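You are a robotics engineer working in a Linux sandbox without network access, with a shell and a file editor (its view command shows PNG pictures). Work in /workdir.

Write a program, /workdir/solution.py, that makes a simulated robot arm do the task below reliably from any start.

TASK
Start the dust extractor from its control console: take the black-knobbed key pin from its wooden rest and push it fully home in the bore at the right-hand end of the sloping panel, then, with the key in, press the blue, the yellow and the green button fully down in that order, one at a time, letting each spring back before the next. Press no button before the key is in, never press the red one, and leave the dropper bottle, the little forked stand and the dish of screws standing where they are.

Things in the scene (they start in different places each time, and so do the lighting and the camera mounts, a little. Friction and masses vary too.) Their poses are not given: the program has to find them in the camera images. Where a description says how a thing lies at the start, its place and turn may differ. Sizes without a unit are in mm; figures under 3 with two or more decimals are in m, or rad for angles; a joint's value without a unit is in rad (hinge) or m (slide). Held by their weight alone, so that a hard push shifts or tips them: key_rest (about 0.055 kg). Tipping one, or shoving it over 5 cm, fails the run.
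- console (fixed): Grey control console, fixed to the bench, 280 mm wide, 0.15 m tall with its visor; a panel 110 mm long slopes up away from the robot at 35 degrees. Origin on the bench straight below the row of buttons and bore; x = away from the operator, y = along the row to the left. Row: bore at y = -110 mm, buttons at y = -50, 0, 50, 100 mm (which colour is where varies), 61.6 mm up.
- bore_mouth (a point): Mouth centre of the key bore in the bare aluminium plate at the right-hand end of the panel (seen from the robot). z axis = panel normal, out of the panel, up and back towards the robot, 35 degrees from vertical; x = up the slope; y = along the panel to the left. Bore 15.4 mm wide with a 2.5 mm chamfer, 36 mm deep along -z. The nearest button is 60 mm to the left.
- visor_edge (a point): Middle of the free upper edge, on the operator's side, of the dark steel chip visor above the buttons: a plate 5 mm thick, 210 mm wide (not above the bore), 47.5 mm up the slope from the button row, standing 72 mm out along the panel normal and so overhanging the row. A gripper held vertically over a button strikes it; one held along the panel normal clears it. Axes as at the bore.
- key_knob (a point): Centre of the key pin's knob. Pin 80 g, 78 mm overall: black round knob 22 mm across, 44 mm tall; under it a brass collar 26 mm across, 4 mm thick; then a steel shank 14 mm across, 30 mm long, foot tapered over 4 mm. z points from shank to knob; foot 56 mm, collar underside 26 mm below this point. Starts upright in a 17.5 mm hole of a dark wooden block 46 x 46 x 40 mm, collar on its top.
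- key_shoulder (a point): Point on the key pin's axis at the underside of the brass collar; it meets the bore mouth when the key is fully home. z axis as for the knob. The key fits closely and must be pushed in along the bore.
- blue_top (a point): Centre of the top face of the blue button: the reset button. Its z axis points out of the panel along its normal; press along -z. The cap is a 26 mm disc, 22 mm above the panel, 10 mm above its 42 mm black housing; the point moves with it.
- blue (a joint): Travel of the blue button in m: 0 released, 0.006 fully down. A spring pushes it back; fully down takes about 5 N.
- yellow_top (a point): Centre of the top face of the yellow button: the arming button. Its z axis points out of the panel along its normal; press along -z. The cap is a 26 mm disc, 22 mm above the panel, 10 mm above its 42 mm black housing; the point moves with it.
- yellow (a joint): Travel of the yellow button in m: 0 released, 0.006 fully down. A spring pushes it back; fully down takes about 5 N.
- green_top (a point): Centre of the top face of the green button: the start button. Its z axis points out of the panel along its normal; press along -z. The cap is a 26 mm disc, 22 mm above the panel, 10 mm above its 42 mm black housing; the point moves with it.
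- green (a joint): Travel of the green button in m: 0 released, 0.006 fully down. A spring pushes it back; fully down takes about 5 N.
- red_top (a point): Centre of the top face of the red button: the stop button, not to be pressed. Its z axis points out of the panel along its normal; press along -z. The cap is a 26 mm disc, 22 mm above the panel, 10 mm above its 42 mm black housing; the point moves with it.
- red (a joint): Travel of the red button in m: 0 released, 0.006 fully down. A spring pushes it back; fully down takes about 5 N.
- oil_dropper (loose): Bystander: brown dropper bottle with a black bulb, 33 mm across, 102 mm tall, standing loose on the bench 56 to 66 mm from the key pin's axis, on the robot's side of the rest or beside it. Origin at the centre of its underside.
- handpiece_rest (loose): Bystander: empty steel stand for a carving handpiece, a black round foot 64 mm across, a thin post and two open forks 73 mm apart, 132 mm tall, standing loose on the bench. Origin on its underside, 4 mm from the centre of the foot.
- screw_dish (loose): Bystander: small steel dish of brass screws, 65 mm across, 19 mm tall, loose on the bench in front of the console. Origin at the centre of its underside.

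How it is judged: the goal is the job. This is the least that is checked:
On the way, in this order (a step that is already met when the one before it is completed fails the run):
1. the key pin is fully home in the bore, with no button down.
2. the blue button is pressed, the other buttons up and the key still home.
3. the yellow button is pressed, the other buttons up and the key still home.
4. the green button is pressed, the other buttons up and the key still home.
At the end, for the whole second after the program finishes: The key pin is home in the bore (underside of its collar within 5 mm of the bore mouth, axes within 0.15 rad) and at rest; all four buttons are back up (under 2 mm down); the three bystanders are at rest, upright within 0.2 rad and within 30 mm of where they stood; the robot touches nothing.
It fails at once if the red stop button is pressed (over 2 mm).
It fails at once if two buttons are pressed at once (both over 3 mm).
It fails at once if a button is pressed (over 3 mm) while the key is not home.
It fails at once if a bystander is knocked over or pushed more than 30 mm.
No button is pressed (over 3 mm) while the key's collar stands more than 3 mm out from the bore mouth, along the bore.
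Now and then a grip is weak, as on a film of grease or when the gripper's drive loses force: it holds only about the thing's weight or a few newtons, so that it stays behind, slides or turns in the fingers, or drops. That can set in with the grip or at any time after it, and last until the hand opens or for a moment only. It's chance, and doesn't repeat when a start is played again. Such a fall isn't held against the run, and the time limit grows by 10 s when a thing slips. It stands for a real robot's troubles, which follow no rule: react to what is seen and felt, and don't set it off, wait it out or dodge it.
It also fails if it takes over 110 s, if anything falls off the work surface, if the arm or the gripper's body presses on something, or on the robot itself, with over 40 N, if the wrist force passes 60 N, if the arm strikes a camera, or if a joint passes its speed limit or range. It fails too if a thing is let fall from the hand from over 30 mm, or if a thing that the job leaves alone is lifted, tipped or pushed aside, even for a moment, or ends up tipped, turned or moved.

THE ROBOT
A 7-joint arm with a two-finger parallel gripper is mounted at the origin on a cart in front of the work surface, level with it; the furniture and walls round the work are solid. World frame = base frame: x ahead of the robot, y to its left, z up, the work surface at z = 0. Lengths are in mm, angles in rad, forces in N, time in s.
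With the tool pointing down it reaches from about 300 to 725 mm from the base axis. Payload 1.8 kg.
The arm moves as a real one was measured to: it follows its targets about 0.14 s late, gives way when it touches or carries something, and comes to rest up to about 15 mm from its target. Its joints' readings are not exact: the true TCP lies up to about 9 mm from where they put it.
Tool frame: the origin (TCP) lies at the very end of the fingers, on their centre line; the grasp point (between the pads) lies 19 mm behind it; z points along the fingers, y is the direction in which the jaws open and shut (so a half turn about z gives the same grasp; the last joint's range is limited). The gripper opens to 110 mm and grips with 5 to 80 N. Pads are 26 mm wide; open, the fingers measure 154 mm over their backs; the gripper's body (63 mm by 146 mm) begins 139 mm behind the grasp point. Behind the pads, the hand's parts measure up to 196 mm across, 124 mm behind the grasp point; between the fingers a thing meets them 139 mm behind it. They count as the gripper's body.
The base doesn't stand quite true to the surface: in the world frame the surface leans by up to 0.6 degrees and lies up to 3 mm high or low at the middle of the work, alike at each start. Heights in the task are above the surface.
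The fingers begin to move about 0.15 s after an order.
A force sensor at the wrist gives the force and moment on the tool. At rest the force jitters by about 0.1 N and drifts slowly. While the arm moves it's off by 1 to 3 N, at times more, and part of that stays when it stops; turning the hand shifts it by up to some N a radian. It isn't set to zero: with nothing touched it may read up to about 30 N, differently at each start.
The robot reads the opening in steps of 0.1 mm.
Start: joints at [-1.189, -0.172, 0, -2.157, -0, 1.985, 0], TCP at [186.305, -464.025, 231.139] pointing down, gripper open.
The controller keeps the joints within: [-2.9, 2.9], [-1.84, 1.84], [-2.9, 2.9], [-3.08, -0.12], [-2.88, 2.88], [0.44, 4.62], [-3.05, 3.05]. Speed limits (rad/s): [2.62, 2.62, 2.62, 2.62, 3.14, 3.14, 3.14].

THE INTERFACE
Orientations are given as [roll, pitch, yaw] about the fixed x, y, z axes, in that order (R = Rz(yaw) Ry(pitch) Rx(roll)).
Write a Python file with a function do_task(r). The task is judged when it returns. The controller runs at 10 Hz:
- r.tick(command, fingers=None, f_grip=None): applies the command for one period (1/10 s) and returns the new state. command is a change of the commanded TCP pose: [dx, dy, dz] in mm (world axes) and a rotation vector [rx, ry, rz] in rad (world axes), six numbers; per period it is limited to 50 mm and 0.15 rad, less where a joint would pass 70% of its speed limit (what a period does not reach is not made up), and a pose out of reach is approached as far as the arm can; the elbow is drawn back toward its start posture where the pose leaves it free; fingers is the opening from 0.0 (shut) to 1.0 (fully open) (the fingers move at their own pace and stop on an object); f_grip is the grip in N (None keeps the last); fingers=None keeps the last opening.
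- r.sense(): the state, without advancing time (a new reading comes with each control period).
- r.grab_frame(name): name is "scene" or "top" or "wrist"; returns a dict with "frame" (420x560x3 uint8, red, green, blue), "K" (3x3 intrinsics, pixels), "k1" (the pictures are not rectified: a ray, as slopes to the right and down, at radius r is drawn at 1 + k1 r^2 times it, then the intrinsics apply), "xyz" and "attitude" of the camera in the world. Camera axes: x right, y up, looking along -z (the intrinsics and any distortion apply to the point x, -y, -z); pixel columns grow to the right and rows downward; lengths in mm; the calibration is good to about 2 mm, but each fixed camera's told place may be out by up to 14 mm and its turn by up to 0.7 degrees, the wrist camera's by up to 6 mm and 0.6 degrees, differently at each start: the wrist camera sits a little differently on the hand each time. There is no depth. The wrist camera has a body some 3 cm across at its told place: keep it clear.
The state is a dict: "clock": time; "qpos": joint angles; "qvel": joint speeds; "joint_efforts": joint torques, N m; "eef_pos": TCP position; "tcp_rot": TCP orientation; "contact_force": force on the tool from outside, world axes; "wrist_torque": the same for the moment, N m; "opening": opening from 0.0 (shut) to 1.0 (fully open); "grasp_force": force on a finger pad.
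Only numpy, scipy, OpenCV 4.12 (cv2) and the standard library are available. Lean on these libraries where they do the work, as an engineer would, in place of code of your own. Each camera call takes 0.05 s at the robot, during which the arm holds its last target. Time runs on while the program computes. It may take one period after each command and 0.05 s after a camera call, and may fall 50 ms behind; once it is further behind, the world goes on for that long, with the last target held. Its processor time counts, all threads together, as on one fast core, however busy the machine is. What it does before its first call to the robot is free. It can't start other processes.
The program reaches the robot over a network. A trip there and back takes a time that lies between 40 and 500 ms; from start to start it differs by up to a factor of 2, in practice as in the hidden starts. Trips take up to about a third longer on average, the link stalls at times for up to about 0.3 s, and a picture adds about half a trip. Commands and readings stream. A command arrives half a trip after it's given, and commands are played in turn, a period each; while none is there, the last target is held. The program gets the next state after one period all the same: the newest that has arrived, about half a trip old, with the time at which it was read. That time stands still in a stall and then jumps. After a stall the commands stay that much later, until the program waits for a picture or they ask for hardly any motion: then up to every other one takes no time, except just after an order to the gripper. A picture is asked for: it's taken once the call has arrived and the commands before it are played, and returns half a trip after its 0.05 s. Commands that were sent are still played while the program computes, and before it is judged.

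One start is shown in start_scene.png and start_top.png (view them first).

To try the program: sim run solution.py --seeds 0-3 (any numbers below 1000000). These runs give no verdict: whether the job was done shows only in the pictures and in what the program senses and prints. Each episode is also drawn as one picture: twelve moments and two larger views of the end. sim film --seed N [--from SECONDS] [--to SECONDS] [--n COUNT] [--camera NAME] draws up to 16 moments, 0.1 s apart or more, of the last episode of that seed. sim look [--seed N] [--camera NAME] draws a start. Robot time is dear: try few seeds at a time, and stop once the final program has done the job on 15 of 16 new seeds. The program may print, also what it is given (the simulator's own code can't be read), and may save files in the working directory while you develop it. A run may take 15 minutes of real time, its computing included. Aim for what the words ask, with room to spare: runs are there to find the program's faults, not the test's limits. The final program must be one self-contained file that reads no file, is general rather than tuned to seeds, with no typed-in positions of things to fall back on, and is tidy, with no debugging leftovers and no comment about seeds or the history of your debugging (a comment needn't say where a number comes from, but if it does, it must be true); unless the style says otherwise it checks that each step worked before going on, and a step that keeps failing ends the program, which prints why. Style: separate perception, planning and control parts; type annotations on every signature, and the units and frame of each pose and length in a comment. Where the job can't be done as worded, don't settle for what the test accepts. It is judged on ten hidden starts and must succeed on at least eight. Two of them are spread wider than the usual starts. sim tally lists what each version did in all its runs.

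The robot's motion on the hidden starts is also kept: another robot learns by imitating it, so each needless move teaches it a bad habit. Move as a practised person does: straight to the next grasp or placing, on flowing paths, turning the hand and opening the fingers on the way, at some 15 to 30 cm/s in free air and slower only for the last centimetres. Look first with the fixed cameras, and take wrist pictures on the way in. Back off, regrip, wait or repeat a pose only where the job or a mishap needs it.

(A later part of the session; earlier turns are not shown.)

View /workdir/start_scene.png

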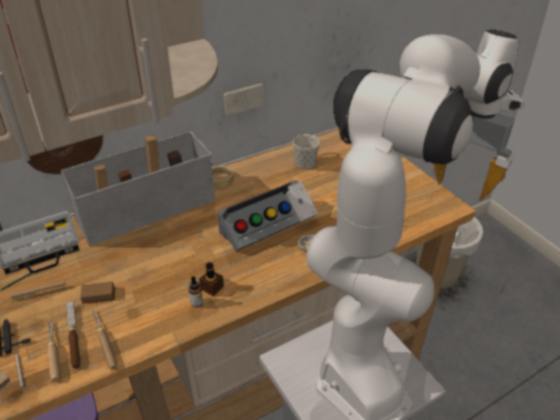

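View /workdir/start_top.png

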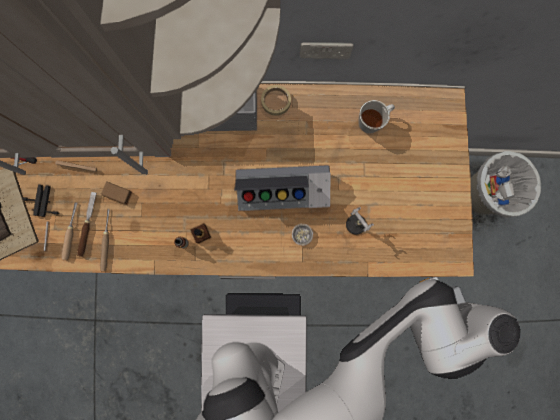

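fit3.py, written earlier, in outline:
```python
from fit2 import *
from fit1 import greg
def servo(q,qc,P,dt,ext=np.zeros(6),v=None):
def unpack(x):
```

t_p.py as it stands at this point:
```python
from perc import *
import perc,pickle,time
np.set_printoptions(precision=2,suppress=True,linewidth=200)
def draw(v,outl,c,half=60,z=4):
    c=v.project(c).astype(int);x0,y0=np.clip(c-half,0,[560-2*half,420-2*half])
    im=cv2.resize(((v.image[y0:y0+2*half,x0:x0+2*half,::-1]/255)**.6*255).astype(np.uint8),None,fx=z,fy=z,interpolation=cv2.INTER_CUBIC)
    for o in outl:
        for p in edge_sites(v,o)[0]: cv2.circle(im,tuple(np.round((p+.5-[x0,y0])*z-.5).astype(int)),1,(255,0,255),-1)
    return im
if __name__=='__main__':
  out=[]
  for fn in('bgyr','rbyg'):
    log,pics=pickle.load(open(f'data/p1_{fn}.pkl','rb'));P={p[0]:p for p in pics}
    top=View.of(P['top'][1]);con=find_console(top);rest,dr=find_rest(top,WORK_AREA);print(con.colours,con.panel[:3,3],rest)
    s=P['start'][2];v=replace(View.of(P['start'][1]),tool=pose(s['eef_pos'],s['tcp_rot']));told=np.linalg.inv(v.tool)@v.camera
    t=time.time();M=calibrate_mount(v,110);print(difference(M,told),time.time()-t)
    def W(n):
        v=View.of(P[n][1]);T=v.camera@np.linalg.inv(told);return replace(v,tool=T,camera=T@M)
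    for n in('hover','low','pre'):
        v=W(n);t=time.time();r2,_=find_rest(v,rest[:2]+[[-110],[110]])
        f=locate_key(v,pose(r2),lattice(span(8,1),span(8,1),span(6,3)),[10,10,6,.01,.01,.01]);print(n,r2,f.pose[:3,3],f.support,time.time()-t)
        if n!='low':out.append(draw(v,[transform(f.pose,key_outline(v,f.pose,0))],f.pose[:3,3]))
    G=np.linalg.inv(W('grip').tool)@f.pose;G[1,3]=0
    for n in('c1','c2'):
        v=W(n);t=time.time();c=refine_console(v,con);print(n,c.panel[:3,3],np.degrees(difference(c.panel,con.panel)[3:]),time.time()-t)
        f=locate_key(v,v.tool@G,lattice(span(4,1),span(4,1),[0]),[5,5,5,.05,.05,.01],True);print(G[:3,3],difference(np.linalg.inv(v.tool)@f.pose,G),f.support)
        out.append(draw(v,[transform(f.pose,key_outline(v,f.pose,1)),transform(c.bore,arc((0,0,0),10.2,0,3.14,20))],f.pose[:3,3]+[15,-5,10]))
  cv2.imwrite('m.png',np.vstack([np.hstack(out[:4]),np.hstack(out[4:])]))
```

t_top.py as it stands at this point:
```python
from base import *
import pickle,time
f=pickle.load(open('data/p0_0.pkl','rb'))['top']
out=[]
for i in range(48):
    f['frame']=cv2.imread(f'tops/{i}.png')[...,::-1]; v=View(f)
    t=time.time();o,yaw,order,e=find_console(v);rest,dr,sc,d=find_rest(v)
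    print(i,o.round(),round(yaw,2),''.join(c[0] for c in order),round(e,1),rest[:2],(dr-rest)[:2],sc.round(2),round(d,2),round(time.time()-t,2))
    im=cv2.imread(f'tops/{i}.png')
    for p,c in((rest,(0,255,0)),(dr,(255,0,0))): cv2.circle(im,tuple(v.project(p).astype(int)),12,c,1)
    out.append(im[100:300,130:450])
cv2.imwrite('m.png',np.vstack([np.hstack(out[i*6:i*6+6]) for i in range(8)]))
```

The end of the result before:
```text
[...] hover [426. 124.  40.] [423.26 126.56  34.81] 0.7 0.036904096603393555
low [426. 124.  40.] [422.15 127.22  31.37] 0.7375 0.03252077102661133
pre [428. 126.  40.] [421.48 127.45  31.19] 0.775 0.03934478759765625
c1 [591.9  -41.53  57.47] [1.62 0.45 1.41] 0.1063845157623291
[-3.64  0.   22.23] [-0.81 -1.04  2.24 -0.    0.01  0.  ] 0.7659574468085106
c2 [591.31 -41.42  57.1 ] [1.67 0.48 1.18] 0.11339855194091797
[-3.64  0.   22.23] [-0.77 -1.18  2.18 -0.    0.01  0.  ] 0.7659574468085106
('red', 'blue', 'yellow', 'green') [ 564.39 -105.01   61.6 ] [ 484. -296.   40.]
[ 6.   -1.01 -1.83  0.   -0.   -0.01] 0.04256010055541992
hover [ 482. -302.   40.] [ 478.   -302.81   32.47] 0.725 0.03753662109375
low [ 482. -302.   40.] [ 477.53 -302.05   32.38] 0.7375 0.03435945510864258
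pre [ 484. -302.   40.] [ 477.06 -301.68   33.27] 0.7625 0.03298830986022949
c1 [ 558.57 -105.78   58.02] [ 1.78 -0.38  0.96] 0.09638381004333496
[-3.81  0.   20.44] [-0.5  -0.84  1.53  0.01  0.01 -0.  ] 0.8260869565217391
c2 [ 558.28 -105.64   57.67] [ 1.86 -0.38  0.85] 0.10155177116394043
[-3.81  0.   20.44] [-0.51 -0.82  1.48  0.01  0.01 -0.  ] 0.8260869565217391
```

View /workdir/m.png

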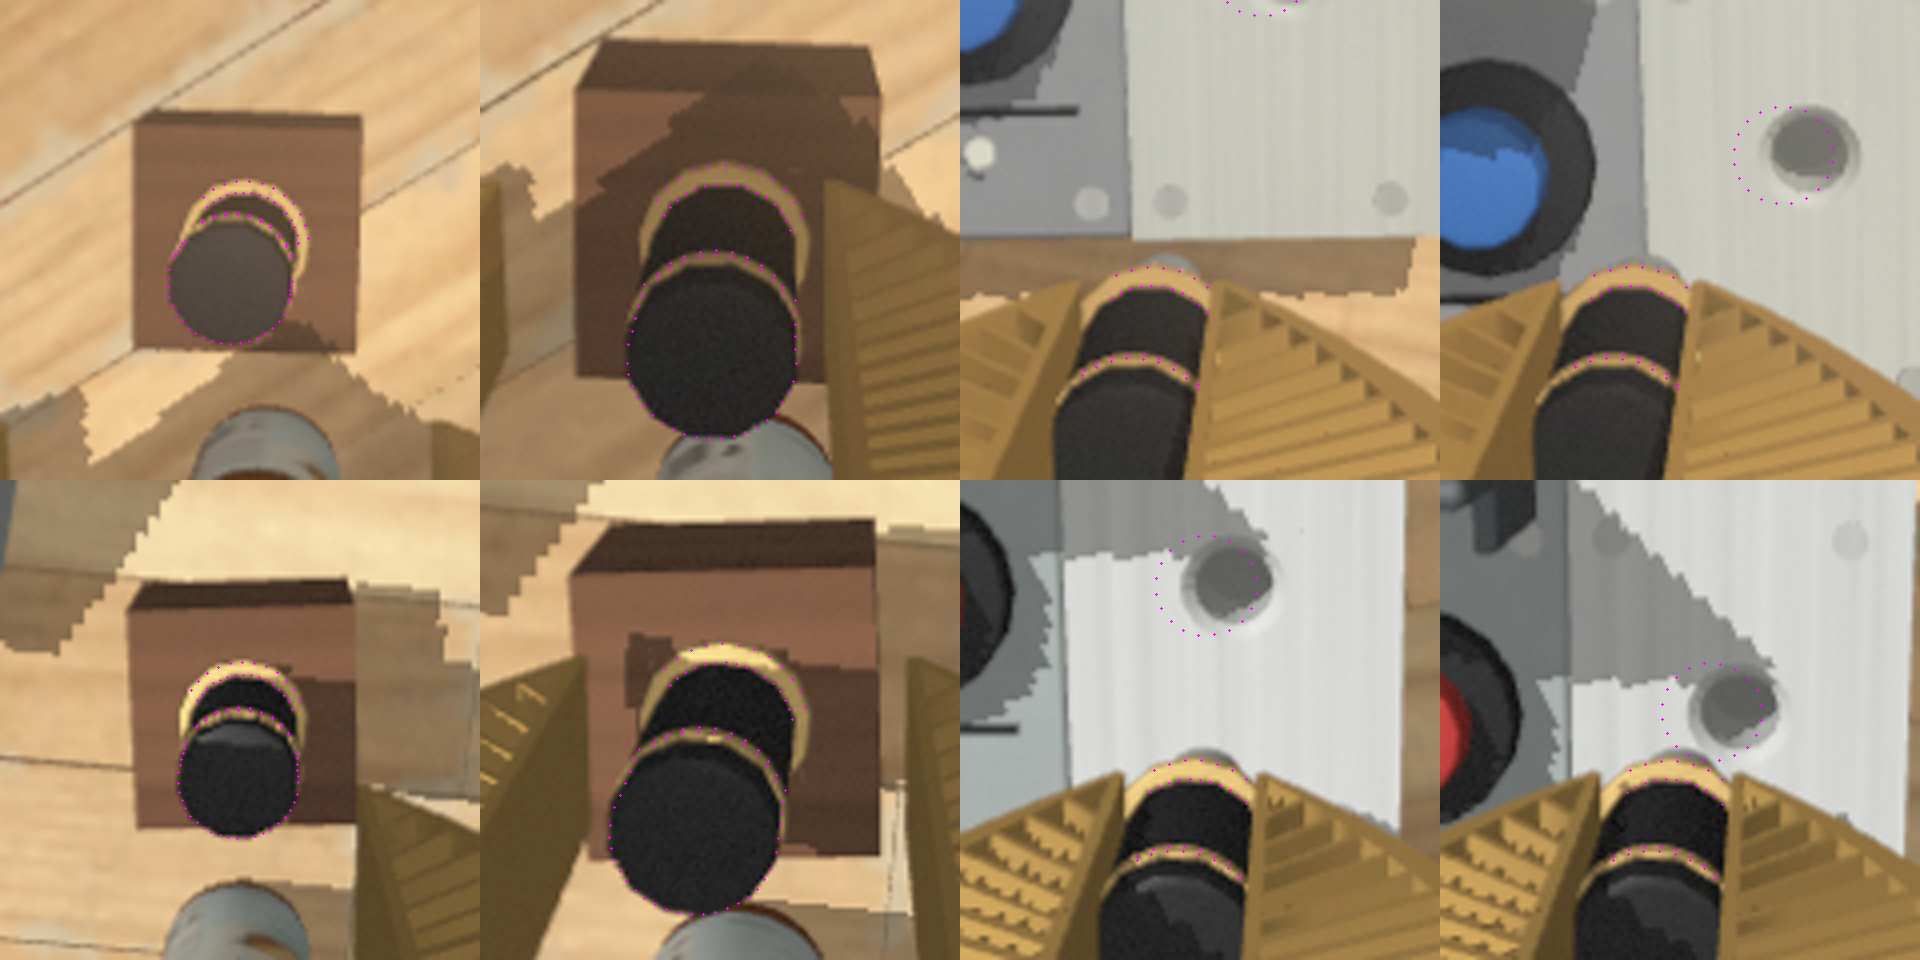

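```bash
cd /workdir; cat > t_p2.py <<'E'
from t_p import *
out=[]
for fn in('bgyr','rbyg'):
    log,pics=pickle.load(open(f'data/p1_{fn}.pkl','rb'));P={p[0]:p for p in pics}
    top=View.of(P['top'][1]);con=find_console(top)
    for n in('c2',):
        v=View.of(P[n][1]);c=refine_console(v,con)
        o=[arc((0,y,z),r,0,3.14,30) for y in SLOTS for z,r in((22,13),(12,21))]+[arc(BORE,10.2,0,3.14,20)]
        z=5;x0,y0=0,120
        im=cv2.resize(((v.image[y0:y0+170,:350,::-1]/255)**.6*255).astype(np.uint8),None,fx=z,fy=z,interpolation=cv2.INTER_CUBIC)
        for p in edge_sites(v,transform(c.panel,np.concatenate(o)))[0]: cv2.circle(im,tuple(np.round((p+.5-[x0,y0])*z-.5).astype(int)),2,(255,0,255),-1)
        out.append(im)
cv2.imwrite('m.png',np.vstack(out))
E
python3 t_p2.py
```

View /workdir/m.png

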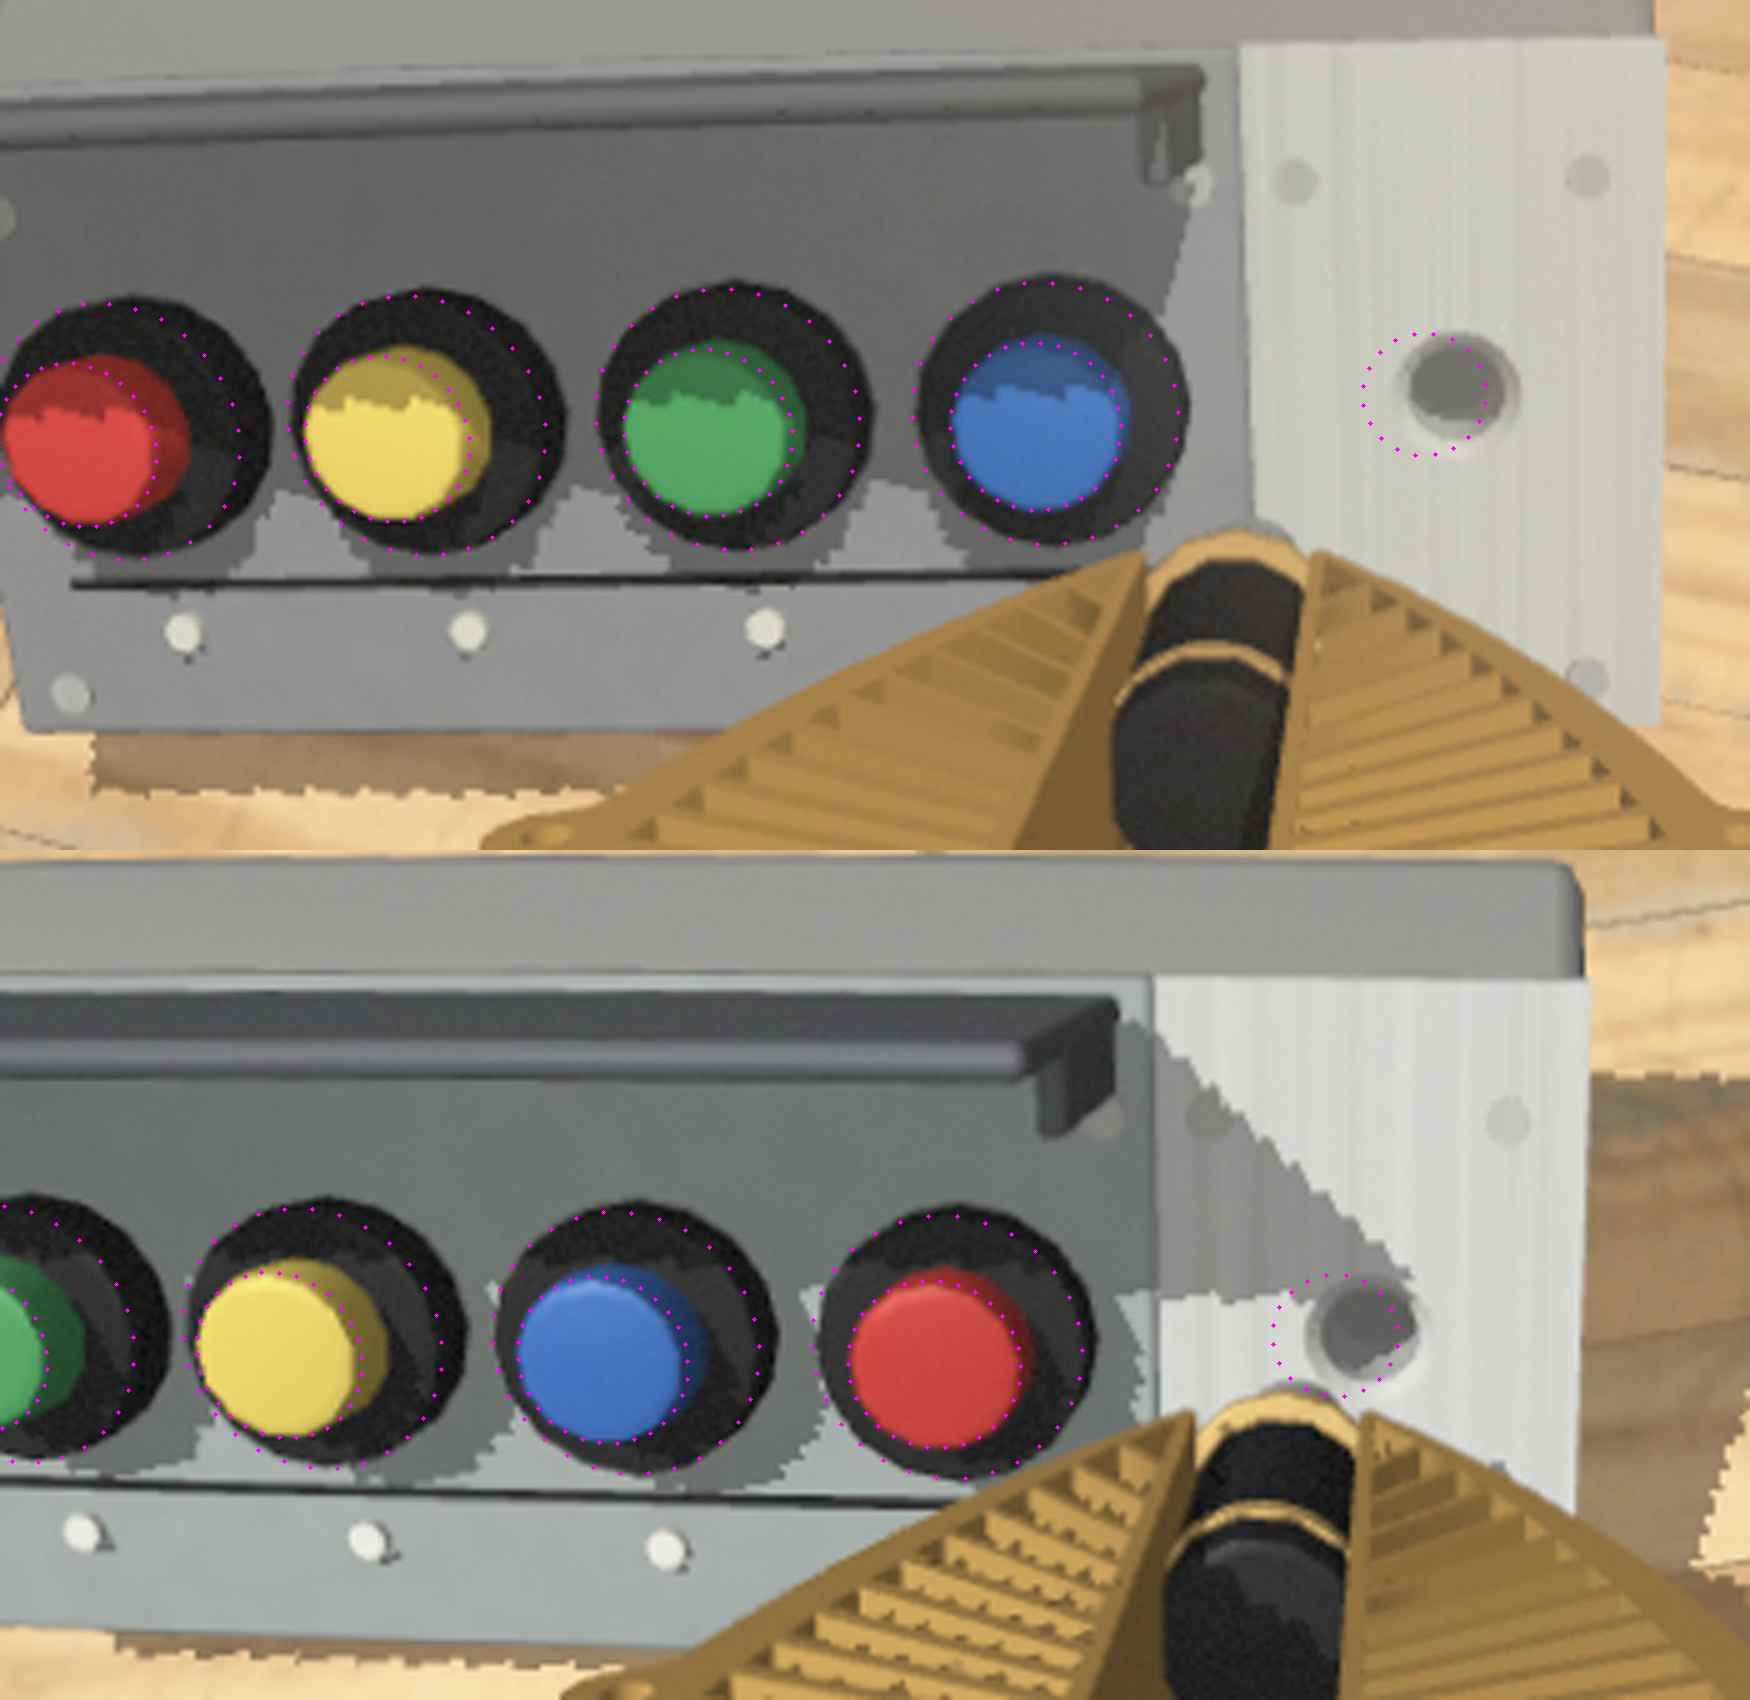

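```bash
cd /workdir; cat > t_b.py <<'E'
from t_p import *
f=pickle.load(open('data/p0_0.pkl','rb'))['top'];acc=[];acc2=[]
for i in range(48):
    f['frame']=cv2.imread(f'tops/{i}.png')[...,::-1];v=View.of(f);c=find_console(v)
    g=lattice(span(16,.5),span(16,.5),[0.])[:,:,0];C=[]
    for col in c.colours:
        s=np.maximum(colour_strength(sample(v.image,v.project(transform(c.cap(col),g))),col),0);s=np.clip(s/s.max()-.25,0,.4)
        C.append(transform(c.cap(col),(g*s[...,None]).sum((0,1))/s.sum()))
    C=np.array(C);L=transform(np.linalg.inv(c.panel),C);pitch,y0=np.polyfit(SLOTS,L[:,1],1);sl,x0=np.polyfit(SLOTS,L[:,0],1)
    G=lattice(np.arange(70,-70,-.25),np.arange(160,-170,-.25),[0.])[:,:,0];G[...,0]+=x0+sl*G[...,1];G[...,1]=y0+pitch*G[...,1]
    im=sample(v.image,v.project(transform(c.panel,G)));acc.append(im)
    p=im[280-60:280+60,1080-60:1080+60].sum(2);w=np.clip((np.median(p)-p)/(np.median(p)-p.min())-.4,0,1);cy,cx=ndimage.center_of_mass(w)
    acc2.append((pitch,(59.5-cy)/4,-110-(cx-60)/4))
print(np.array(acc2).T.round(2),np.median(acc2,0))
im=np.mean(acc,0)[...,::-1].astype(np.uint8).copy()
for y in(140,100,50,0,-50,-80,-110,-140): cv2.line(im,((160-y)*4,0),((160-y)*4,560),(255,0,255),1)
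cv2.imwrite('m.png',im)
E
python3 t_b.py
```

View /workdir/m.png

```text
[[   0.99    0.99    0.97    0.98    0.99    0.97    0.97    1.      0.98    0.97    0.97    0.99    0.97    0.99    0.99    0.99    0.97    0.99    0.96    0.97    0.98    0.97    0.97    0.97
     0.99    0.97    0.97    0.97    0.99    0.97    0.97    0.97    0.98    0.98    0.98    0.98    0.98    0.98    0.99    0.98    0.99    0.98    0.97    0.98    0.98    0.97    0.99    0.99]
 [   1.27    2.61    5.43    1.75    1.53    0.01    1.93    2.32    1.03    0.3     0.57   -1.33    1.05    1.96   -1.44    2.13    1.27    3.96   -0.02    0.1    -0.86    2.8     0.29    0.71
     2.3    -0.51   -0.93    2.03    1.06    0.55   -0.62    1.47    1.33   -0.9     4.41    0.07    1.54    1.53    1.17   -0.15    1.47    2.34    0.26    0.7     0.31    0.06    0.96    1.46]
 [-112.31 -113.38 -107.54 -115.32 -114.01 -113.84 -112.82 -113.25 -112.66 -113.62 -113.69 -112.55 -114.66 -114.37 -114.58 -115.31 -113.72 -113.25 -113.86 -114.75 -113.23 -113.17 -112.64 -113.71
  -113.64 -112.31 -113.94 -113.48 -113.08 -114.1  -114.32 -113.18 -113.82 -114.95 -113.64 -112.33 -113.32 -112.14 -112.9  -114.45 -113.89 -112.65 -113.61 -114.66 -113.45 -112.74 -113.6  -113.4 ]] [   0.98    1.06 -113.6 ]
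```

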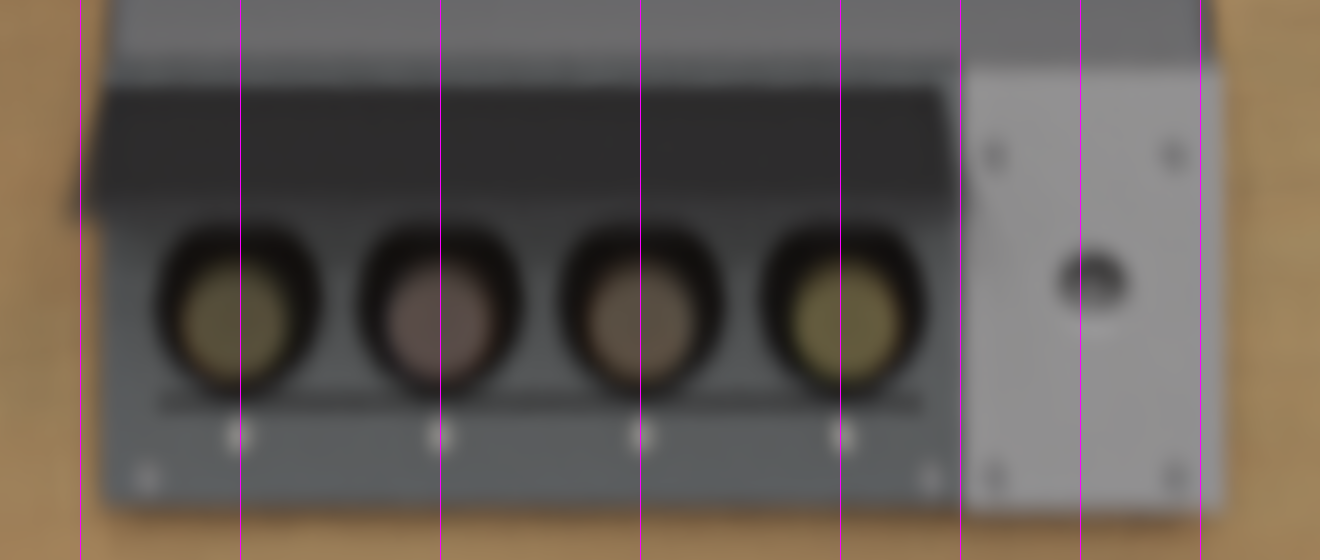

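```bash
cd /workdir; cat > s_plan.py <<'E'
# ---------------------------------------------------------------------------- planning

PERIOD = 0.1  # s
FAST, CAREFUL, PUSHING = 300.0, 90.0, 35.0  # top speeds, mm/s
ACCELERATION = 700.0  # mm/s^2
LEVER = np.array([1.0, 1.0, 1.0, 250.0, 250.0, 250.0])  # mm that a unit of shift or turn counts for

# The hand leans towards its camera by half the panel's slope, both on the key and on the
# buttons: that clears the visor, and keeps the wrist away from its stretched, singular pose.
LEAN = np.radians(17.0)
LEANING = pose(rpy=(np.pi, LEAN, 0.0))  # tool orientation in the key or panel frame
KEY_GRASP = pose((0.0, 0.0, 32.0)) @ LEANING @ pose(-GRASP_POINT)  # tool pose, key frame
BUTTON_TOUCH = pose((-8.0, 0.0, PAD_HALF_WIDTH * np.sin(LEAN))) @ LEANING  # tool pose, cap frame
TRAVEL_HEIGHT = 180.0  # mm: TCP height at which a held key clears the dropper


def raised(tool: Array, frame: Array, height: float) -> Array:
    """A tool pose moved by `height` (mm) along the z axis of `frame`."""
    return displaced(tool, frame[:3, 2] * height)


def at_height(tool: Array, z: float) -> Array:
    """A tool pose moved straight up or down to the world height z (mm)."""
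    return displaced(tool, (0.0, 0.0, z - tool[2, 3]))


def standing_key(rest: Array, dropper: Array) -> Array:
    """Pose of the key in its rest, its x axis turned so that the jaws open clear of the dropper."""
    away = np.arctan2(*(rest - dropper)[1::-1])
    return pose(rest, (0.0, 0.0, away + np.clip(-0.3 - away, -0.25, 0.25)))


def route(start: Array, via: Array, goal: Array, share: float) -> Array:
    """Way point at the position `via` (mm), turned `share` of the way from start to goal."""
    turned = displaced(start, difference(goal, start) * share)
    return displaced(turned, via - turned[:3, 3])


def trajectory(start: Array, points: Sequence[Array], speed: float, blend: float) -> list[Array]:
    """One tool pose per period from `start` through the way points, easing in and out.

    Corners are rounded off over `blend` mm to either side; `speed` is in mm/s.
    """
    knots = np.array([difference(point, start) for point in (start, *points)])
    reached = np.r_[0.0, np.cumsum(np.linalg.norm(np.diff(knots, axis=0) * LEVER, axis=1) + 1e-6)]
    length = reached[-1]
    along = np.linspace(0.0, length, 401)
    path = np.column_stack([np.interp(along, reached, column) for column in knots.T])
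    half = int(min(400 * blend / length, 200))
    padded = np.pad(path, ((half, half), (0, 0)), mode="reflect", reflect_type="odd")
    path = ndimage.uniform_filter1d(padded, 2 * half + 1, axis=0)[half:half + len(path)]
    ramp = max(min(speed / ACCELERATION, np.sqrt(length / ACCELERATION)) * np.pi / 2, 0.3)
    count = int(np.ceil(max(length / speed + ramp, 2 * ramp) / PERIOD))
    times = (np.arange(count) + 0.5) * PERIOD
    progress = np.cumsum(1 - np.cos(np.pi * np.minimum(np.minimum(times, times[::-1]) / ramp, 1.0)))
    return [displaced(start, path[i]) for i in np.round(400 * progress / progress[-1]).astype(int)]


E
cat > s_ctrl.py <<'E'
# ----------------------------------------------------------------------------- control

LAG = 6  # periods from a command to the reading that shows it, give or take LAG_SPREAD
LAG_SPREAD = 3
TRIM_RATE, TRIM_GAIN = 0.35, 1.3
TRIM_LIMIT = np.array([20.0, 20.0, 20.0, 0.06, 0.06, 0.06])  # mm, rad


class Arm:
    """Streams poses to the soft, late arm and trims away the error that its friction leaves."""

    def __init__(self, robot: Any) -> None:
        self.robot = robot
        self.state = robot.sense()
        self.goal = self.sent = self.tool  # where the hand should be, and what it was told
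        self.trim = np.zeros(6)  # mm and rad, world axes: from `goal` to `sent`
        self.history = deque([(self.goal, self.trim)] * (LAG + LAG_SPREAD), LAG + LAG_SPREAD)
        self.forces = deque([self.state["contact_force"]], 4)
        self.fingers: tuple[float | None, float | None] = (None, None)

    @property
    def tool(self) -> Array:
        """Pose of the hand as last read."""
        return pose(self.state["eef_pos"], self.state["tcp_rot"])

    @property
    def opening(self) -> float:
        """Gap between the pads as last read, mm."""
        return self.state["opening"] * MAX_OPENING

    @property
    def force(self) -> Array:
        """Mean of the last few force readings, N, world axes; not zeroed."""
        return np.mean(self.forces, axis=0)

    def set_fingers(self, opening: float, grip: float | None = None) -> None:
        """Order an opening (mm) and a grip (N); they go out with the next step."""
        self.fingers = (opening / MAX_OPENING, grip)

    def step(self, goal: Array, trimming: bool = True) -> None:
        """Aim at a tool pose for one period."""
        if trimming:
            self._update_trim()
        target = displaced(goal, self.trim)
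        self.state = self.robot.tick(difference(target, self.sent), *self.fingers)
        self.goal, self.sent = goal, target
        self.history.append((goal, self.trim))
        self.forces.append(self.state["contact_force"])

    def _update_trim(self) -> None:
        """Compare the reading with the nearest of the goals that it may be the answer to."""
        tool = self.tool
        errors = np.array([difference(tool, goal) for goal, _ in list(self.history)[:2 * LAG_SPREAD + 1]])
        moved = np.linalg.norm((errors[-1] - errors[0]) * LEVER)
        errors = ndimage.zoom(errors, (10, 1), order=1)
        error = errors[np.linalg.norm(errors * LEVER, axis=1).argmin()]
        trust = 1 / (1 + (moved / 70)**4)
        wanted = trust * (self.history[LAG_SPREAD][1] - TRIM_GAIN * error)
        self.trim = np.clip(self.trim + TRIM_RATE * (wanted - self.trim), -TRIM_LIMIT, TRIM_LIMIT)

    def move(self, points: Sequence[Array], speed: float = FAST, blend: float = 30.0, trimming: bool = True) -> None:
        """Glide through tool poses at up to `speed` mm/s."""
        for goal in trajectory(self.goal, points, speed, blend):
            self.step(goal, trimming)

    def hold_until(self, done: Callable[[], bool], periods: int, trimming: bool = True) -> bool:
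        """Keep the goal until `done`, for at most so many periods; says whether it came true."""
        for _ in range(periods):
            if done():
                break
            self.step(self.goal, trimming)
        return done()

    def look(self, camera: str) -> View:
        """Take a picture; by its return all commands have been played."""
        view = View.of(self.robot.grab_frame(camera))
        self.state = self.robot.sense()
        self.history.extend([self.history[-1]] * len(self.history))
        return view


E
cat > mock.py <<'E'
import numpy as np,sys
src=open('s_head.py').read()+open('s_perc.py').read()+open('s_plan.py').read()+open('s_ctrl.py').read()
exec(src)
from fit3 import servo,unpack,x0,ik,fkf,Q0
np.set_printoptions(precision=1,suppress=True,linewidth=200)
class Mock:
    def __init__(s,delay):
        s.P=unpack(x0);s.P['W']=np.r_[0,[.12]*6];s.P['b']=np.array([-.2,1.,0,-.6,.1,-.3,0]);s.q=Q0.copy();s.qc=Q0.copy();s.v=None
        p,R,_=fkf(Q0);s.p=p*1e3;s.R=R;s.d=delay;s.h=[s.st()]*(delay+1);s.Q=[]
    def st(s):
        p,R,_=fkf(s.q);return dict(eef_pos=p*1e3,tcp_rot=Rotation.from_matrix(R).as_euler('xyz'),contact_force=np.zeros(3),opening=1)
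    def sense(s): return s.h[-1-s.d]
    def adv(s): s.q,s.v=servo(s.q,s.qc,s.P,.1,v=s.v);s.h.append(s.st());s.Q.append(s.q)
    def tick(s,c,f=None,g=None):
        s.p=s.p+c[:3];s.R=Rotation.from_rotvec(c[3:]).as_matrix()@s.R;s.qc=ik(s.qc,s.p,s.R,s.P['W']);s.adv();return s.sense()
    def grab_frame(s,n):
        for _ in range(s.d+2):s.adv()
        return dict(frame=np.zeros((2,2,3)),K=np.eye(3),k1=0,xyz=[0,0,0],attitude=[0,0,0])
    def true(s): x=s.h[-1];return pose(x['eef_pos'],x['tcp_rot'])
def trial(seed):
    g=np.random.default_rng(seed);m=Mock(g.integers(3,7));a=Arm(m)
    rest=np.array([g.uniform(340,470),g.choice([g.uniform(90,280),g.uniform(-380,-230)]),40]);an=g.uniform(-1.2,1.2)
    K=standing_key(rest,rest-[np.cos(an),np.sin(an),0]);G=K@KEY_GRASP
    a.move([at_height(G,140)]);a.look('w')
    G=displaced(G,np.r_[g.normal(0,10,2),0]);a.move([at_height(G,115),G],CAREFUL);n=len(m.Q)
    e0=difference(m.true(),G)
    a.hold_until(lambda:np.linalg.norm(difference(a.tool,G)[:3]*[1,1,.7])<2.5,20);n1=len(m.Q)-n;e1=difference(m.true(),G)
    panel=pose((g.uniform(480,610),g.uniform(-170,0),61.6),(0,-SLOPE,g.uniform(-.28,.28)));B=panel@pose(BORE);H=B@KEY_GRASP
    a.move([at_height(G,180),raised(H,B,110),raised(H,B,70)]);a.look('w')
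    B=displaced(B,g.normal(0,4,3));H=B@KEY_GRASP
    a.move([raised(H,B,58),raised(H,B,35)],40,10);n=len(m.Q)
    lat=lambda T:transform(np.linalg.inv(B),transform(T@np.linalg.inv(KEY_GRASP),[0,0,-30]))
    e2=lat(m.true())
    a.hold_until(lambda:np.linalg.norm(lat(a.tool)[:2])<1.5,25);n2=len(m.Q)-n
    while lat(m.true())[2]>0: a.step(raised(a.goal,B,-3.5),False)
    Q=np.degrees(m.Q)
    return np.r_[m.d,e0[:3],n1,e1[:3],e2,n2,lat(m.true())[:2],np.degrees(np.linalg.norm(difference(m.true(),H)[3:])),Q[:,3].min(),Q[:,5].max(),np.abs(Q[:,2]).max(),np.abs(np.diff(m.Q,axis=0)).max()*10]
if __name__=='__main__':
  for TRIM_RATE,TRIM_GAIN in((.35,1.3),(.25,1.),(.5,1.),(.35,1.8),(.15,1.5)):
    A=np.array([trial(i) for i in range(30)])
    if TRIM_GAIN==1.3:print(A)
    print(TRIM_RATE,TRIM_GAIN,np.sqrt((A**2).mean(0)),np.abs(A[:,12:14]).max(0))
E
time python3 mock.py
```

```text
[[   6.     4.4   -4.7    7.8   10.    -1.     1.    -6.4   -2.7    0.9    7.5    1.    -3.4    3.4    0.7 -134.3  154.3    9.4    0.7]
 [   4.     3.4   -2.5    9.1   10.     0.4   -0.9   -2.8   -3.8    1.    12.4    0.    -4.2    1.1    0.7 -157.   164.1   13.2    1.4]
 [   6.     5.1    3.5    8.4   20.    -0.2    0.5   -2.7    0.3   -2.2    8.1    9.     0.6    1.3    0.3 -150.3  154.8   32.1    0.8]
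 [   6.     3.4    2.9    8.4    9.    -1.6   -2.9   -2.5   -3.7   -2.     7.5    0.    -4.4   -2.3    1.  -162.4  163.9   30.1    0.8]
 [   5.     3.1   -3.8    9.    20.     0.    -0.1   -0.6   -2.9    2.1    7.7    0.    -3.8    2.4    0.7 -157.5  161.4   10.2    1. ]
 [   5.     4.    -2.2    8.7   20.    -0.2   -0.1    0.    -3.3    1.5    8.6   22.    -0.4    0.8    0.6 -137.5  147.5    9.6    1.4]
 [   4.    -0.1   -0.7    6.7    6.    -0.2    0.6    1.    -3.6    1.5    9.     9.     0.6   -0.1    0.1 -158.3  161.5    7.8    0.9]
 [   6.     3.2   -3.3    7.7   20.     0.8    0.4    0.8   -4.1    1.9    9.    12.     2.4   -0.4    0.4 -143.7  159.3   10.5    0.9]
 [   5.     4.     0.6    8.9    9.     0.5   -1.4   -3.7   -2.    -0.8    9.5    7.     0.9   -0.2    0.2 -143.8  154.1   25.2    0.5]
 [   4.     1.6   -2.5    8.2    7.    -0.4    0.3    1.5   -0.     3.4    6.3   19.     0.4    0.2    0.4 -132.   153.8   11.3    0.8]
 [   6.     3.3   -4.1    8.4   20.     0.5    0.1   -0.1    0.2    3.7    5.4   18.     0.2   -1.9    0.3 -129.   150.5   10.8    0.7]
 [   3.     1.6    1.     8.7    7.     0.1   -0.2    2.5   -3.6   -3.3   12.2    6.     0.6    1.5    0.1 -157.9  159.3   27.3    1. ]
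 [   5.     3.     0.5    8.6    8.    -0.2   -0.8   -2.2   -3.     1.8    7.1    0.    -4.5    1.5    0.7 -154.   160.1   23.5    1. ]
 [   6.     3.5   -2.8    7.9   10.    -0.1    0.9   -7.2   -2.3    2.6    7.1   16.     0.7   -2.1    0.6 -153.6  156.4   16.7    0.9]
 [   3.     2.7   -2.6    9.9    9.     0.7   -0.4    0.5   -1.7    0.2   11.9    4.     1.2    2.9    0.7 -140.1  155.    12.2    1. ]
 [   6.     3.3   -3.5    7.7   20.     0.6    0.4    0.8   -1.3    1.5    7.3    0.    -3.     1.9    0.6 -140.8  152.1   10.1    0.9]
 [   5.     2.5   -3.4    8.5    9.    -0.1   -0.1   -3.6   -2.8    3.4    8.2   20.    -1.     0.3    0.6 -131.2  152.    10.8    0.8]
 [   5.     3.3   -3.4    9.6   20.     0.    -0.7   -1.6   -3.6   -0.5    8.7    1.    -5.8    0.7    0.7 -139.8  159.4    9.7    1. ]
 [   6.     5.     1.    10.2   20.    -0.3    0.6   -3.6   -2.3   -0.9    7.3    1.    -4.2   -0.2    0.8 -151.1  162.3   19.2    0.6]
 [   5.     2.6    0.2    8.2    8.    -0.5   -0.4   -1.5    0.7   -1.4    7.1    6.    -0.3    0.5    0.3 -140.7  149.8   23.8    1.2]
 [   6.     5.2    1.5    8.    10.    -2.    -1.5   -5.2    0.1   -1.5    7.7    7.     0.5    0.6    0.5 -144.   157.4   23.2    0.8]
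 [   4.     2.2   -2.9    8.6    8.    -0.    -1.1   -1.    -3.5    1.9    8.6    9.     0.4   -0.6    0.4 -157.6  160.7   12.     0.9]
 [   6.     3.7    1.5    8.1    9.    -2.6   -1.3   -2.7    1.2   -2.1    6.3   10.     0.8    1.     0.8 -146.7  150.7   22.4    1. ]
 [   3.    -0.2   -1.2    9.    10.    -0.2    0.1    1.1   -2.9    1.5    9.9    7.    -0.2   -0.1    0.2 -155.9  160.    10.5    1. ]
 [   4.     3.     1.4    8.3    7.     0.2   -0.7    0.6   -0.3   -0.8    8.9    2.     0.1    0.     0.2 -147.   156.    25.1    0.9]
 [   5.     4.5    3.1    9.8   10.    -1.1   -1.2   -1.2    1.2   -1.5    7.2    0.     1.2   -1.2    0.2 -152.4  156.1   25.6    1. ]
 [   6.     5.5    0.8    8.6   10.    -2.3   -0.6   -4.8   -3.7   -4.2    7.7   25.    -1.1   -1.1    1.3 -159.3  160.7   18.9    0.7]
 [   3.    -0.2   -0.8    6.7    5.    -0.2    0.1    1.2   -3.     1.3    9.7   12.     0.2    0.2    0.2 -140.7  150.8    8.5    0.8]
 [   5.     3.2   -2.9    8.5   20.    -0.3    0.1    0.3   -4.3    0.6    9.9    9.     3.2    2.1    0.8 -131.6  152.3    8.5    0.9]
 [   6.     5.5    2.8    8.5   10.    -1.3   -1.6   -5.6    1.1   -2.5    7.3    9.    -0.5    1.8    0.1 -147.7  158.3   27.1    0.9]]
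0.35 1.3 [  5.1   3.5   2.6   8.5  13.2   0.9   0.9   3.    2.7   2.1   8.5  10.8   2.4   1.5   0.6 146.9 156.5  18.5   0.9] [5.8 3.4]
0.25 1.0 [  5.1   3.    2.2   8.5  12.5   0.7   0.8   3.    2.6   1.6   9.4   9.3   2.3   1.6   0.5 146.7 156.7  18.4   0.9] [4.6 5. ]
0.5 1.0 [  5.1   2.9   2.2   8.6  10.9   0.6   0.8   3.1   2.6   1.8   9.1   8.7   2.3   1.5   0.5 146.9 156.6  18.5   0.9] [5.2 5.1]
0.35 1.8 [  5.1   3.7   2.9   8.4  13.8   2.3   1.9   4.2   3.1   2.3   7.6  13.3   2.7   2.1   0.7 147.1 156.3  18.5   0.9] [7.5 4.7]
0.15 1.5 [  5.1   3.7   2.6   8.5  14.6   0.6   0.7   3.5   2.6   2.    8.9   9.5   2.4   1.7   0.5 146.8 156.7  18.5   0.9] [4.6 5.4]

real	0m17.233s
user	0m17.711s
sys	0m0.096s
```

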